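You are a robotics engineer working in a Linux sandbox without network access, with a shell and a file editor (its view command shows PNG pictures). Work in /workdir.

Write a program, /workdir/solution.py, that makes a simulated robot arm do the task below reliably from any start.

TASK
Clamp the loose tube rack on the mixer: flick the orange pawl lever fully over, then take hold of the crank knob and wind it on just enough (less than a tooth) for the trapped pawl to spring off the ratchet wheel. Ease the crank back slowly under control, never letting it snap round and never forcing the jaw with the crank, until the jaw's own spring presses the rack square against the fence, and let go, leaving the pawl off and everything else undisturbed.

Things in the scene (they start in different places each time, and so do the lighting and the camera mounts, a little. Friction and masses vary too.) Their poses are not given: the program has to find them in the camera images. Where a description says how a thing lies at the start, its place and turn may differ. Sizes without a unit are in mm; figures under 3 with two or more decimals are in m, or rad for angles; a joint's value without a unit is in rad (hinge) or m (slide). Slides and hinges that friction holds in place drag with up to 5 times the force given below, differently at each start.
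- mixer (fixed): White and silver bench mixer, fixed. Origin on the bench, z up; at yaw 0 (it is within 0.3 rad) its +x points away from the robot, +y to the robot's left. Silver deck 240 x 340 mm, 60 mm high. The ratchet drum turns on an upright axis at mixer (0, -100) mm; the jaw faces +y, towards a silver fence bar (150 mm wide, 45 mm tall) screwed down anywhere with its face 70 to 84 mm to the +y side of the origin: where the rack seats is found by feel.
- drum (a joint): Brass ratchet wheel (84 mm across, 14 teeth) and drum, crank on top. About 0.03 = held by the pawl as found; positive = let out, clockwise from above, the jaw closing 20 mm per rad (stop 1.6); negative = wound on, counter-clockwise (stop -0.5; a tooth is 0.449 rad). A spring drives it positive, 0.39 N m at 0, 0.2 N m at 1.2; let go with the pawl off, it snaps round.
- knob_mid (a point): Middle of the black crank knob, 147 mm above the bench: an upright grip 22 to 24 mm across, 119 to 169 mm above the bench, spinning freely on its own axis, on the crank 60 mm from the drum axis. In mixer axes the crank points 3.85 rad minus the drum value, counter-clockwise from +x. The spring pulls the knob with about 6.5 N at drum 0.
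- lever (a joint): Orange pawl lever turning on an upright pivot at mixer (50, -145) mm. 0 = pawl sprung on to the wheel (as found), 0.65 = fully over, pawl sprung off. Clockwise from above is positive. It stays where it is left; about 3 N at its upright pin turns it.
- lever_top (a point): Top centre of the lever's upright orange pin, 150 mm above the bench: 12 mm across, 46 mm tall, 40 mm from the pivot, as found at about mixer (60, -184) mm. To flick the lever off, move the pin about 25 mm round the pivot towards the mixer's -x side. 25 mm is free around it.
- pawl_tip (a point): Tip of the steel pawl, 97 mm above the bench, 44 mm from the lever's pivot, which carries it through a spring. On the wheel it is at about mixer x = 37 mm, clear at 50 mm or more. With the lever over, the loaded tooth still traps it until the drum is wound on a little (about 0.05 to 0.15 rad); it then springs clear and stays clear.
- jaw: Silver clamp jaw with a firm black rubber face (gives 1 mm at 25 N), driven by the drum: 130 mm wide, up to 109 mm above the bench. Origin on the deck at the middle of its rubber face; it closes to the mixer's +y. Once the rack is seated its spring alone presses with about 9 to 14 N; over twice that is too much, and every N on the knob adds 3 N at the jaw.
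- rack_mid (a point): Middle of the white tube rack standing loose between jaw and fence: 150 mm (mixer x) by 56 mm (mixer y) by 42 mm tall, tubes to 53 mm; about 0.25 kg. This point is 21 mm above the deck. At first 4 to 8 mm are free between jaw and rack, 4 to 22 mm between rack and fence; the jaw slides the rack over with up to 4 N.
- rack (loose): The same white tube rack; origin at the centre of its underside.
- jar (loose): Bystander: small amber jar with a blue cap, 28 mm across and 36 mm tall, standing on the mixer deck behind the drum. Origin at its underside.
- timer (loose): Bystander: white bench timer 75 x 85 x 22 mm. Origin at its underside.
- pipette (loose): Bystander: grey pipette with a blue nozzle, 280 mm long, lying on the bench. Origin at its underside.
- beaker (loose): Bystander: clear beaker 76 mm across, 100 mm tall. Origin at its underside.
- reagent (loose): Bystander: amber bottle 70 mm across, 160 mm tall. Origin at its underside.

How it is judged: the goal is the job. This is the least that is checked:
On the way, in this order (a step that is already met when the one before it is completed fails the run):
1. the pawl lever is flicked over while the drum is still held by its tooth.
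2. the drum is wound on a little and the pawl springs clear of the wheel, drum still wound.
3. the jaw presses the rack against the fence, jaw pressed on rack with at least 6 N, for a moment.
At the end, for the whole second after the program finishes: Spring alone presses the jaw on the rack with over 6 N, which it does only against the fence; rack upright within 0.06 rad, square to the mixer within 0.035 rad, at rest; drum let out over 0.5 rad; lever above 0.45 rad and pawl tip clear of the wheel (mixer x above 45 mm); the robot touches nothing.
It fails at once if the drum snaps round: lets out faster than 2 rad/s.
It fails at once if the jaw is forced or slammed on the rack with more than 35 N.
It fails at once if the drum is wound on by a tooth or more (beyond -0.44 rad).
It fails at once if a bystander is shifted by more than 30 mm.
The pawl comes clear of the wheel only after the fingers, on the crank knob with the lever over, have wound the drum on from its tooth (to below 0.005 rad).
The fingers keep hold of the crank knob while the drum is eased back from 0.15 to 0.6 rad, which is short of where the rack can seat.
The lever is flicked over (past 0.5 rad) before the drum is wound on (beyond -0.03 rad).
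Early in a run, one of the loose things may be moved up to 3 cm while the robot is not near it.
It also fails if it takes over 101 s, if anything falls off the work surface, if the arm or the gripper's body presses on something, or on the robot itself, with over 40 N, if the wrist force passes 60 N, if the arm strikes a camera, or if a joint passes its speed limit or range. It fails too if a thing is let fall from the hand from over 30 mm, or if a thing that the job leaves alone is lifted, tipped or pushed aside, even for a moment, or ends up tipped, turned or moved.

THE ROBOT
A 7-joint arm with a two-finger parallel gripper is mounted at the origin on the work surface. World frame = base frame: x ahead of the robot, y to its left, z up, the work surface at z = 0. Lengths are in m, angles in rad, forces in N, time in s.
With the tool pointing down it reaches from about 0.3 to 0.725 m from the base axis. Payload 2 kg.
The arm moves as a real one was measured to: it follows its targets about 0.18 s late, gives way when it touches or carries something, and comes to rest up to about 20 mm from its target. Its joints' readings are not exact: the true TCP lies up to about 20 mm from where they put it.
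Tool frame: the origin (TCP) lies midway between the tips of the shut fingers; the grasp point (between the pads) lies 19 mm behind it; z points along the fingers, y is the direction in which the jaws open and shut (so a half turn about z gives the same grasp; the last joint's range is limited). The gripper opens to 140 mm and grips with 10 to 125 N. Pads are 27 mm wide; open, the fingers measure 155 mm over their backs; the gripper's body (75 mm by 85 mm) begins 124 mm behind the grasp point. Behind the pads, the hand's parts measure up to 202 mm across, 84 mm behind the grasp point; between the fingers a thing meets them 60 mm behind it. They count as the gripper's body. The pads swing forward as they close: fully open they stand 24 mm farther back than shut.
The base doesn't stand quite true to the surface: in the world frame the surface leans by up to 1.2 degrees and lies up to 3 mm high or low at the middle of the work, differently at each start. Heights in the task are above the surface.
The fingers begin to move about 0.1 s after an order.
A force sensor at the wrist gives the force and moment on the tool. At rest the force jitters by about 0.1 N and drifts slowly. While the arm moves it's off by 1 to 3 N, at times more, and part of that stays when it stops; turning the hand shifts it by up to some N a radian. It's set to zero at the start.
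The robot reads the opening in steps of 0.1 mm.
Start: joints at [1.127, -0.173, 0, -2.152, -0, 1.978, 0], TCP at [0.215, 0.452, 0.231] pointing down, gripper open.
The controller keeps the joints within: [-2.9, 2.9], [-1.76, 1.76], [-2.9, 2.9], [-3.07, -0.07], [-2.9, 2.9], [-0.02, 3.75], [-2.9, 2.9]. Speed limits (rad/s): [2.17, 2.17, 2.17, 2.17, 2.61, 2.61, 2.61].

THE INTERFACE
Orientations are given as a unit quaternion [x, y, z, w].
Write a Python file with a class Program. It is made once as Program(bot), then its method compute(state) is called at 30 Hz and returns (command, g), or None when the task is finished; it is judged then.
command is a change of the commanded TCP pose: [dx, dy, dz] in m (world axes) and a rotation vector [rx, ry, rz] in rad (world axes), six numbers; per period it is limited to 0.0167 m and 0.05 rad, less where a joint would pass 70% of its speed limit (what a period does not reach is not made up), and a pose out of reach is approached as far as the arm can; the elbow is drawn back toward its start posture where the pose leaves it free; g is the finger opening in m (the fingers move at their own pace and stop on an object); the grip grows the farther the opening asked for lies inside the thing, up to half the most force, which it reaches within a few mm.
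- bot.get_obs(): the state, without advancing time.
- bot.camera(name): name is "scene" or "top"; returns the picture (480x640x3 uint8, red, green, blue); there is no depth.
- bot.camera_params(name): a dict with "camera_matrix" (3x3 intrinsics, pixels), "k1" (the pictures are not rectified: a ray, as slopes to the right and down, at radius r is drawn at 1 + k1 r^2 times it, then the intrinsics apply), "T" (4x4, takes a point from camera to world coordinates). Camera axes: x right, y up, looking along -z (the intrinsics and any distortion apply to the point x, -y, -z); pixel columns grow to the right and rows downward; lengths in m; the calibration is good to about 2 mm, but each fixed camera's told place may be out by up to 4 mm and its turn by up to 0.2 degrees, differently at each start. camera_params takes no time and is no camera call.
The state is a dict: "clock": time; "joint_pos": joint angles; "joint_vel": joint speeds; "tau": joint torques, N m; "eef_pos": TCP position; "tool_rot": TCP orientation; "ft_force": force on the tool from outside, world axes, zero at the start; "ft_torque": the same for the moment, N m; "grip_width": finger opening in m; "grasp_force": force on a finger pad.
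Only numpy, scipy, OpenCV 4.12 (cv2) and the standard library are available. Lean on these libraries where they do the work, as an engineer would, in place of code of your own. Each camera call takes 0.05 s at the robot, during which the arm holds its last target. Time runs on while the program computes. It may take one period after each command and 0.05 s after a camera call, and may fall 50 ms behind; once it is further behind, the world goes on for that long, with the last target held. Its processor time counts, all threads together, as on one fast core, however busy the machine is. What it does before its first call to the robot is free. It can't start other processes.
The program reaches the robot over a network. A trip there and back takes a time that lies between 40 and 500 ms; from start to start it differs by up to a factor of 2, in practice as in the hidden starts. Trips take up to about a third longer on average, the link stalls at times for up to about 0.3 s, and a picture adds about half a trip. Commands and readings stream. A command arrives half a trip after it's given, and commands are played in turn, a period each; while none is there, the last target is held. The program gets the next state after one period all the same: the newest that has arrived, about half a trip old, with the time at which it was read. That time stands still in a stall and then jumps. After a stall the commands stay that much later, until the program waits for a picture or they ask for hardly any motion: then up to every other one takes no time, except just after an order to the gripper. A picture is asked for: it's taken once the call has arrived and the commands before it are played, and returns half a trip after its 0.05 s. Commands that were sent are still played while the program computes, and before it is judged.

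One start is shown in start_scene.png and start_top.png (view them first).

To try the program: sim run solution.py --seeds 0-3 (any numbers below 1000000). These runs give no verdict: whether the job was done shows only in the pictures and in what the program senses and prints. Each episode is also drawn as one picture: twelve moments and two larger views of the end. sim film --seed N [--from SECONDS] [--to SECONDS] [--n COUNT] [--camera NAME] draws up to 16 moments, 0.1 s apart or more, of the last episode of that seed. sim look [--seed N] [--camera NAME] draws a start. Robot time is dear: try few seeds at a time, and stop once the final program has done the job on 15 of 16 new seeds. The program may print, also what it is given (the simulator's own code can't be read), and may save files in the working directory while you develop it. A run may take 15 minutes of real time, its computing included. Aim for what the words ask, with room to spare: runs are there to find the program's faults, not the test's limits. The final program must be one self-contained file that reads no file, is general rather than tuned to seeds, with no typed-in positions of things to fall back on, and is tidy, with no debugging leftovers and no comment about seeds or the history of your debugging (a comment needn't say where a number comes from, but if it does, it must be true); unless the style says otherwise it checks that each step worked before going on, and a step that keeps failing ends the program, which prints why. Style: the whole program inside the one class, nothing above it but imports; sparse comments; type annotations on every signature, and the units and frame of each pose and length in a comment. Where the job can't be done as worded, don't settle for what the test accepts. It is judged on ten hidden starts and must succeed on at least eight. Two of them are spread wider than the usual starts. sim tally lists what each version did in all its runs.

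View /workdir/start_scene.png

View /workdir/start_top.png

```bash
cd /workdir; ls -la; sim --help; sim run --help; sim film --help; sim look --help; nproc; python3 -c "import scipy, cv2, numpy; print(scipy.__version__, cv2.__version__, numpy.__version__)"
```

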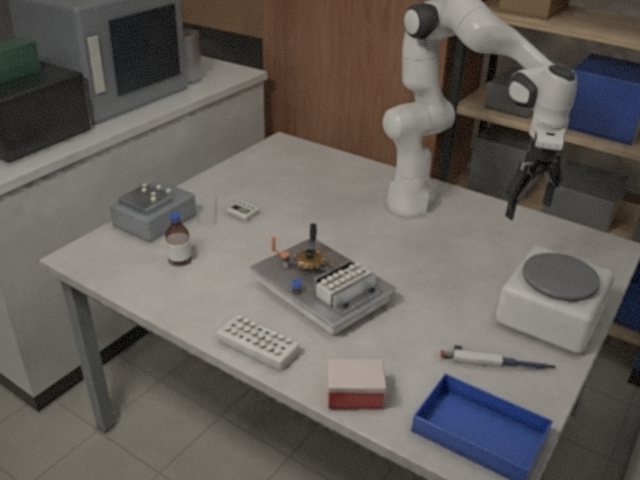

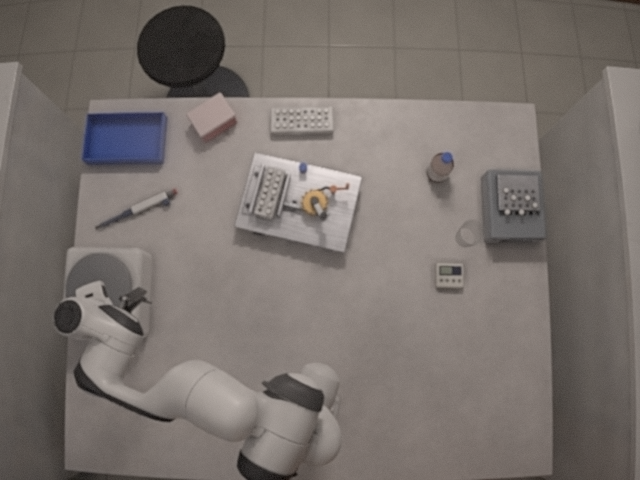

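```text
total 780
drwxr-xr-x  3 agent agent   4096 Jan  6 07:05 .
drwxr-xr-x 23 root  root    4096 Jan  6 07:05 ..
drwxr-xr-x  2 agent agent   4096 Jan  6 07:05 pics
-rw-r--r--  1 agent agent 412664 Jan  1  1970 start_scene.png
-rw-r--r--  1 agent agent 371229 Jan  1  1970 start_top.png
usage: sim [-h] {run,look,film,tally} ...

positional arguments:
  {run,look,film,tally}

options:
  -h, --help            show this help message and exit
usage: sim run [-h] [--seeds SEEDS] [--film] program

positional arguments:
  program

options:
  -h, --help     show this help message and exit
  --seeds SEEDS
  --film
usage: sim film [-h] [--seed SEED] [--from START] [--to STOP] [--n N]
                [--camera CAMERA]

options:
  -h, --help       show this help message and exit
  --seed SEED
  --from START
  --to STOP
  --n N
  --camera CAMERA
usage: sim look [-h] [--seed SEED] [--camera CAMERA]

options:
  -h, --help       show this help message and exit
  --seed SEED
  --camera CAMERA
4
1.16.1 4.12.0 2.3.5
```

```bash
cd /workdir; mkdir -p data; cat > grab.py <<'E'
import numpy as np, cv2, pickle, time, os
class Program:
    def __init__(s, bot):
        s.bot=bot
        d={'obs':bot.get_obs()}
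        for n in ('scene','top'):
            d[n+'_p']=bot.camera_params(n)
            d[n]=[bot.camera(n) for _ in range(3)]
        k=len(os.listdir('/workdir/data'))
        print(d['obs'],d['scene_p'],d['top_p'], bot.get_obs()['clock'])
        pickle.dump(d,open('/workdir/data/g%d_%d.pkl'%(time.time()*1000,os.getpid()),'wb'))
    def compute(s,st):
        return None
E
sim run grab.py --seeds 0-1; ls data pics; sim look --seed 2 --camera top; sim tally
```

```bash
cd /workdir; python3 -c "
import cv2
a=cv2.imread('start_top.png')[140:270,225:375];b=cv2.imread('start_scene.png')[210:340,245:405]
import numpy as np
cv2.imwrite('z.png',np.hstack([cv2.resize(x,None,fx=6,fy=6,interpolation=cv2.INTER_CUBIC) for x in (a,b)]))"
```

View /workdir/z.png

```text
seed 0: ran (2.58 s)
  peaks (forces smoothed over 0.04 s; joint_speed as a share of its limit): {'wrist_N': 0.04, 'joint_speed': 0.0}
  printed:
    {'clock': 0.0, 'joint_pos': array([ 1.12699805e+00, -1.68634611e-01,  3.90267044e-06, -2.15120050e+00,
           -3.85293425e-08,  1.97850430e+00,  3.98009998e-06]), 'joint_vel': array([-0.00355703, -0.00130745, -0.00288158, -0.00039396,  0.00131247,
            0.00508432,  0.00061919]), 'tau': array([ -0.13016095, -26.60369489,  -0.35183349,  24.13053084,
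             0.64478166,   2.59150729,  -0.02822744]), 'eef_pos': array([0.21459448, 0.45137451, 0.2290587 ]), 'tool_rot': array([ 0.84538958,  0.53414636, -0.00171662,  0.00108504]), 'ft_force': array([0., 0., 0.]), 'ft_torque': array([-0.00139303, -0.00090106, -0.00209534]), 'grasp_force': 0.0, 'grip_width': 0.139932} {'camera_matrix': array([[653.82998838,   0.        , 318.84711844],
           [  0.        , 653.82998838, 237.77848735],
           [  0.        ,   0.        ,   1.        ]]), 'k1': -0.10213992276257093, 'T': array([[-0.56032729, -0.45235017,  0.69383907,  1.79546605],
           [ 0.82810833, -0.3225719 ,  0.45845825,  0.83094356],
           [ 0.01642932,  0.83146058,  0.55534078,  1.1405928 ],
           [ 0.        ,  0.        ,  0.        ,  1.        ]])} {'camera_matrix': array([[571.6760595 ,   0.        , 324.95026512],
           [  0.        , 571.6760595 , 228.67538552],
           [  0.        ,   0.        ,   1.        ]]), 'k1': -0.18808905907233903, 'T': array([[-0.01881459,  0.97814356, -0.20707773,  0.18185569],
           [-0.99973651, -0.02112914, -0.00897099, -0.05601702],
           [-0.01315029,  0.20685438,  0.97828336,  1.69551072],
           [ 0.        ,  0.        ,  0.        ,  1.        ]])} 1.225
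seed 1: ran (2.56 s)
  peaks (forces smoothed over 0.04 s; joint_speed as a share of its limit): {'wrist_N': 0.05, 'joint_speed': 0.0}
  printed:
    {'clock': 0.0, 'joint_pos': array([ 1.12700050e+00, -1.68593395e-01,  6.59348665e-07, -2.15119933e+00,
            5.58629872e-07,  1.97852151e+00, -9.71032385e-07]), 'joint_vel': array([-0.00308094,  0.00018123,  0.00347924,  0.00341872,  0.00232343,
            0.00245754,  0.00141834]), 'tau': array([ -0.39704561, -26.08466123,  -0.65410916,  24.23905745,
             0.64475788,   2.63799593,  -0.02703208]), 'eef_pos': array([0.21459558, 0.45137649, 0.22904014]), 'tool_rot': array([ 0.8453885 ,  0.53414802, -0.00172657,  0.00109067]), 'ft_force': array([0., 0., 0.]), 'ft_torque': array([ 0.0020677 , -0.00473081,  0.00139966]), 'grasp_force': 0.0, 'grip_width': 0.139932} {'camera_matrix': array([[653.82998838,   0.        , 318.84711844],
           [  0.        , 653.82998838, 237.77848735],
           [  0.        ,   0.        ,   1.        ]]), 'k1': -0.10213992276257093, 'T': array([[-0.54696667, -0.43764671,  0.71364755,  1.81488674],
           [ 0.83701796, -0.30128519,  0.45675833,  0.82277619],
           [ 0.01511266,  0.8471674 ,  0.53111111,  1.06973295],
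           [ 0.        ,  0.        ,  0.        ,  1.        ]])} {'camera_matrix': array([[571.6760595 ,   0.        , 324.95026512],
           [  0.        , 571.6760595 , 228.67538552],
           [  0.        ,   0.        ,   1.        ]]), 'k1': -0.18808905907233903, 'T': array([[-3.45963849e-02,  9.79935075e-01, -1.96291466e-01,
             1.94702991e-01],
           [-9.99380213e-01, -3.51996766e-02,  4.15427431e-04,
            -2.54411544e-02],
           [-6.50230421e-03,  1.96184180e-01,  9.80545505e-01,
             1.72089575e+00],
           [ 0.00000000e+00,  0.00000000e+00,  0.00000000e+00,
             1.00000000e+00]])} 1.2083
2 run
data:
g1799219177943_864.pkl
g1799219178013_867.pkl

pics:
picture: /workdir/pics/look_1.png
version 1, grab.py: 2 runs, on seeds 0-1; peak wrist force 0 N, highest fall 0 mm, largest shift of a thing to be left alone 0 mm
The program as it stands hasn't run.
```

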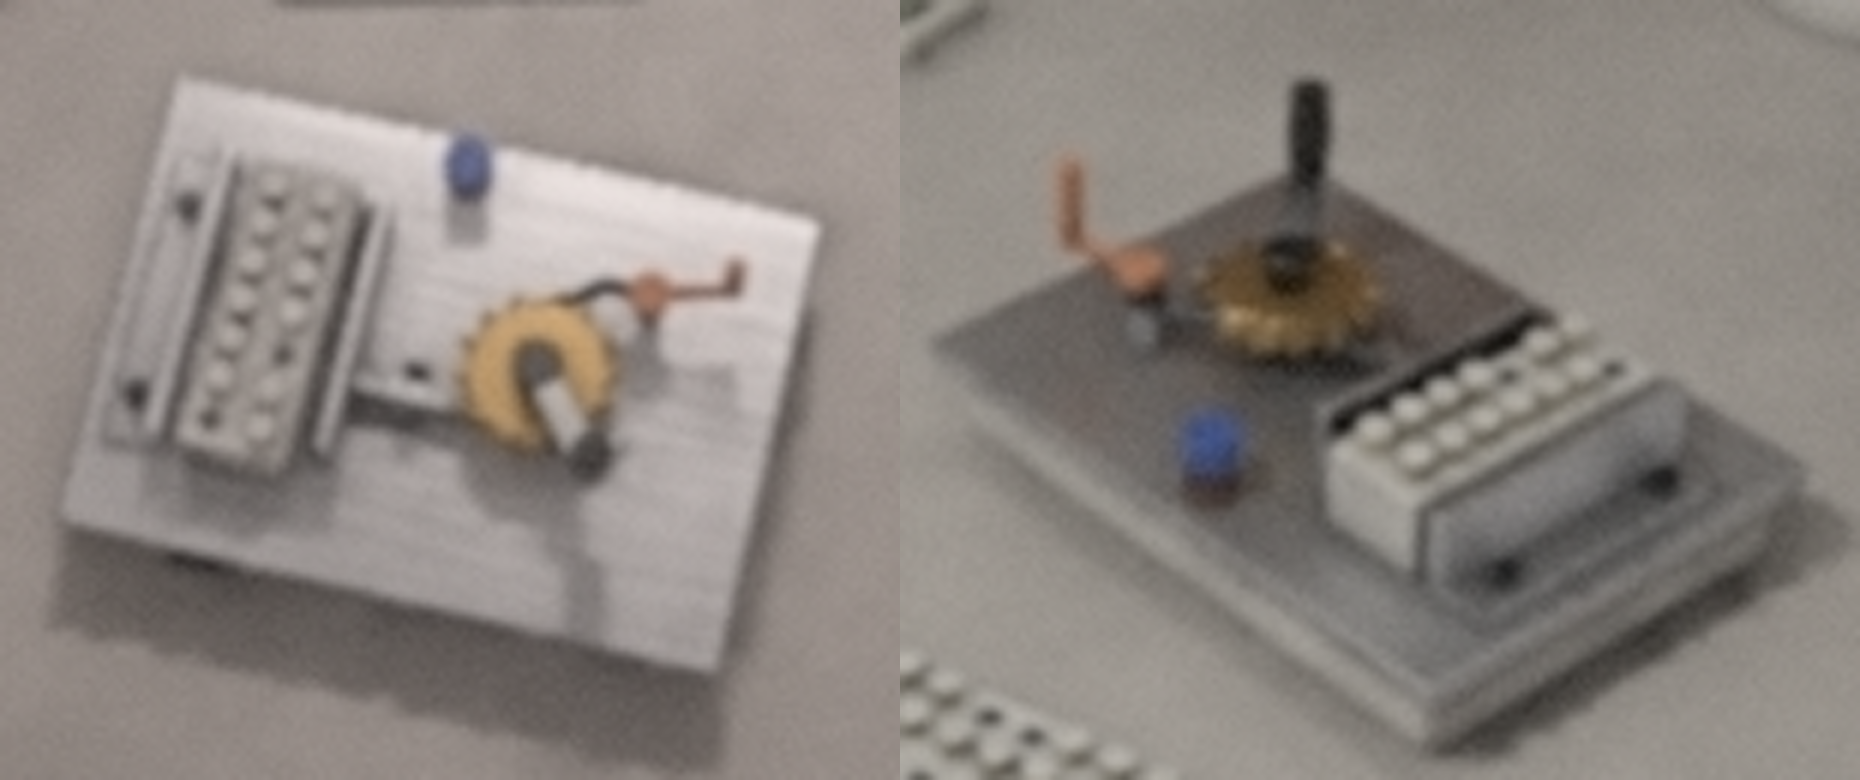

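```bash
cd /workdir; rm data/*; cat > grab.py <<'E'
import numpy as np, cv2, pickle, time, os
class Program:
    def __init__(s, bot):
        d={'obs':bot.get_obs()}
        for n in ('scene','top'):
            d[n+'_p']=bot.camera_params(n)
            d[n]=[bot.camera(n) for _ in range(2)]
        tag='%06d'%(abs(d['top_p']['T'][0,3])*1e7%1e6)
        print('TAG',tag,bot.get_obs()['clock'])
        pickle.dump(d,open('/workdir/data/g%s.pkl'%tag,'wb'))
    def compute(s,st):
        return None
E
sim run grab.py --seeds 0-11 > o.txt; python3 - <<'E'
import re,os,pickle,cv2,numpy as np
t=open('o.txt').read()
A=[];B=[]
for s,tag,c in re.findall(r'seed (\d+).*?TAG (\d+) (\S+)',t,re.S):
    print(s,tag,c); os.rename(f'data/g{tag}.pkl',f'data/s{s}.pkl')
    d=pickle.load(open(f'data/s{s}.pkl','rb'))
    A.append(d['top'][0][60:360,120:520]);B.append(d['scene'][0][130:430,120:520])
for n,X in (('a',A),('b',B)):
    cv2.imwrite(n+'.png',np.vstack([np.hstack(X[i:i+4]) for i in (0,4,8)])[...,::-1])
E
```

View /workdir/a.png

View /workdir/b.png

```text
0 818556 0.825
1 947029 0.775
2 698655 0.8917
3 551118 0.6583
4 871335 0.8667
5 757829 0.6417
6 275893 0.8
7 476291 0.8167
8 091020 0.7417
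9 974418 0.6417
10 253495 0.8
11 598598 0.7583
```

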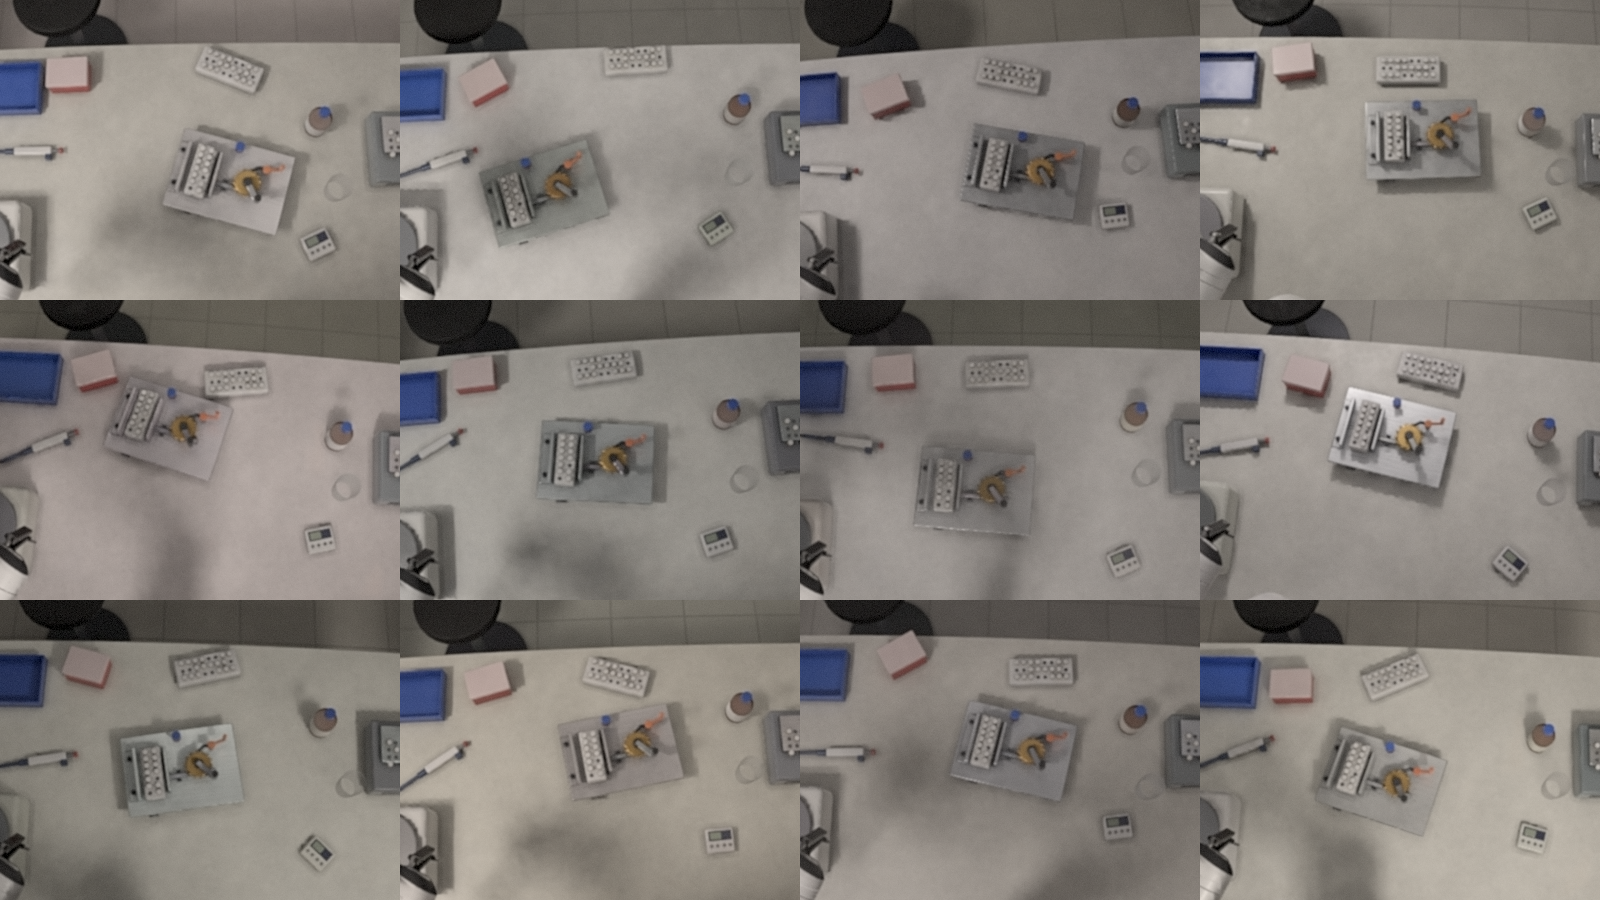

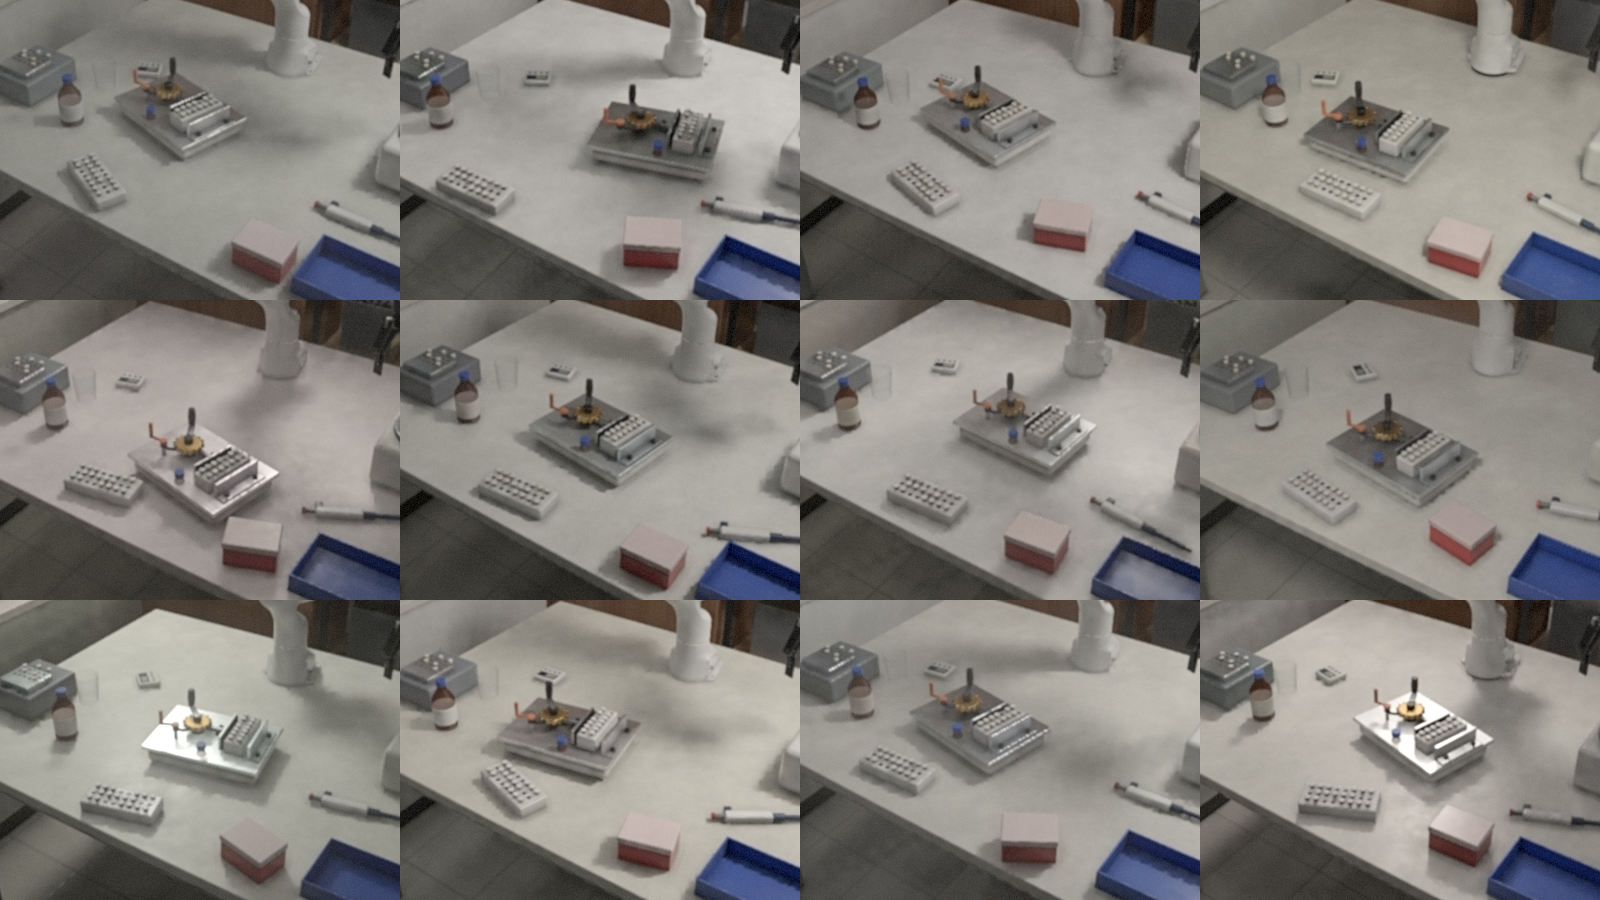

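```bash
cd /workdir; cat > v.py <<'E'
import numpy as np, cv2, pickle
from scipy import ndimage, optimize
def load(s):
    d=pickle.load(open(f'data/s{s}.pkl','rb'))
    return {n:(np.mean(d[n],0).astype(np.float32),d[n+'_p']) for n in ('top','scene')}
def proj(c,P):
    q=(P-c['T'][:3,3])@c['T'][:3,:3]
    s=np.stack([q[...,0],-q[...,1]],-1)/-q[...,2:]
    s=s*(1+c['k1']*(s**2).sum(-1,keepdims=True))
    K=c['camera_matrix']
    return s*[K[0,0],K[1,1]]+K[:2,2]
def samp(im,uv):
    return cv2.remap(im,uv[...,0].astype(np.float32),uv[...,1].astype(np.float32),cv2.INTER_CUBIC)
def world(pose,P):
    c,s=np.cos(pose[3]),np.sin(pose[3])
    return P@np.array([[c,s,0],[-s,c,0],[0,0,1]])+pose[:3]
def chroma(im):
    im=im/ np.median(im[120:360,160:480].reshape(-1,3),0)
    r,g,b=im.transpose(2,0,1); t=(r+g+b)/3+0.15
    return ((r-g)/t).astype(np.float32),((g-b)/t).astype(np.float32)
E
python3 - <<'E'
from v import *
rows=[]
for s in range(12):
    d=load(s); im,c=d['top']
    rg,gb=chroma(im)
    m=cv2.GaussianBlur(gb,(0,0),5); v,u=np.unravel_index(m[60:380].argmax(),m[60:380].shape); v+=60
    t=[im[v-32:v+32,u-32:u+48][...,::-1]*1.3]+[np.repeat(x[v-32:v+32,u-32:u+48,None]*300+40,3,2) for x in (rg,gb)]
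    rows.append(cv2.resize(np.hstack(t),None,fx=2.6,fy=2.6,interpolation=cv2.INTER_CUBIC))
cv2.imwrite('a.png',np.vstack([np.hstack(rows[i:i+3]) for i in range(0,12,3)]))
E
```

View /workdir/a.png

```text
[ WARN:0@0.483] global loadsave.cpp:1063 imwrite_ Unsupported depth image for selected encoder is fallbacked to CV_8U.
```

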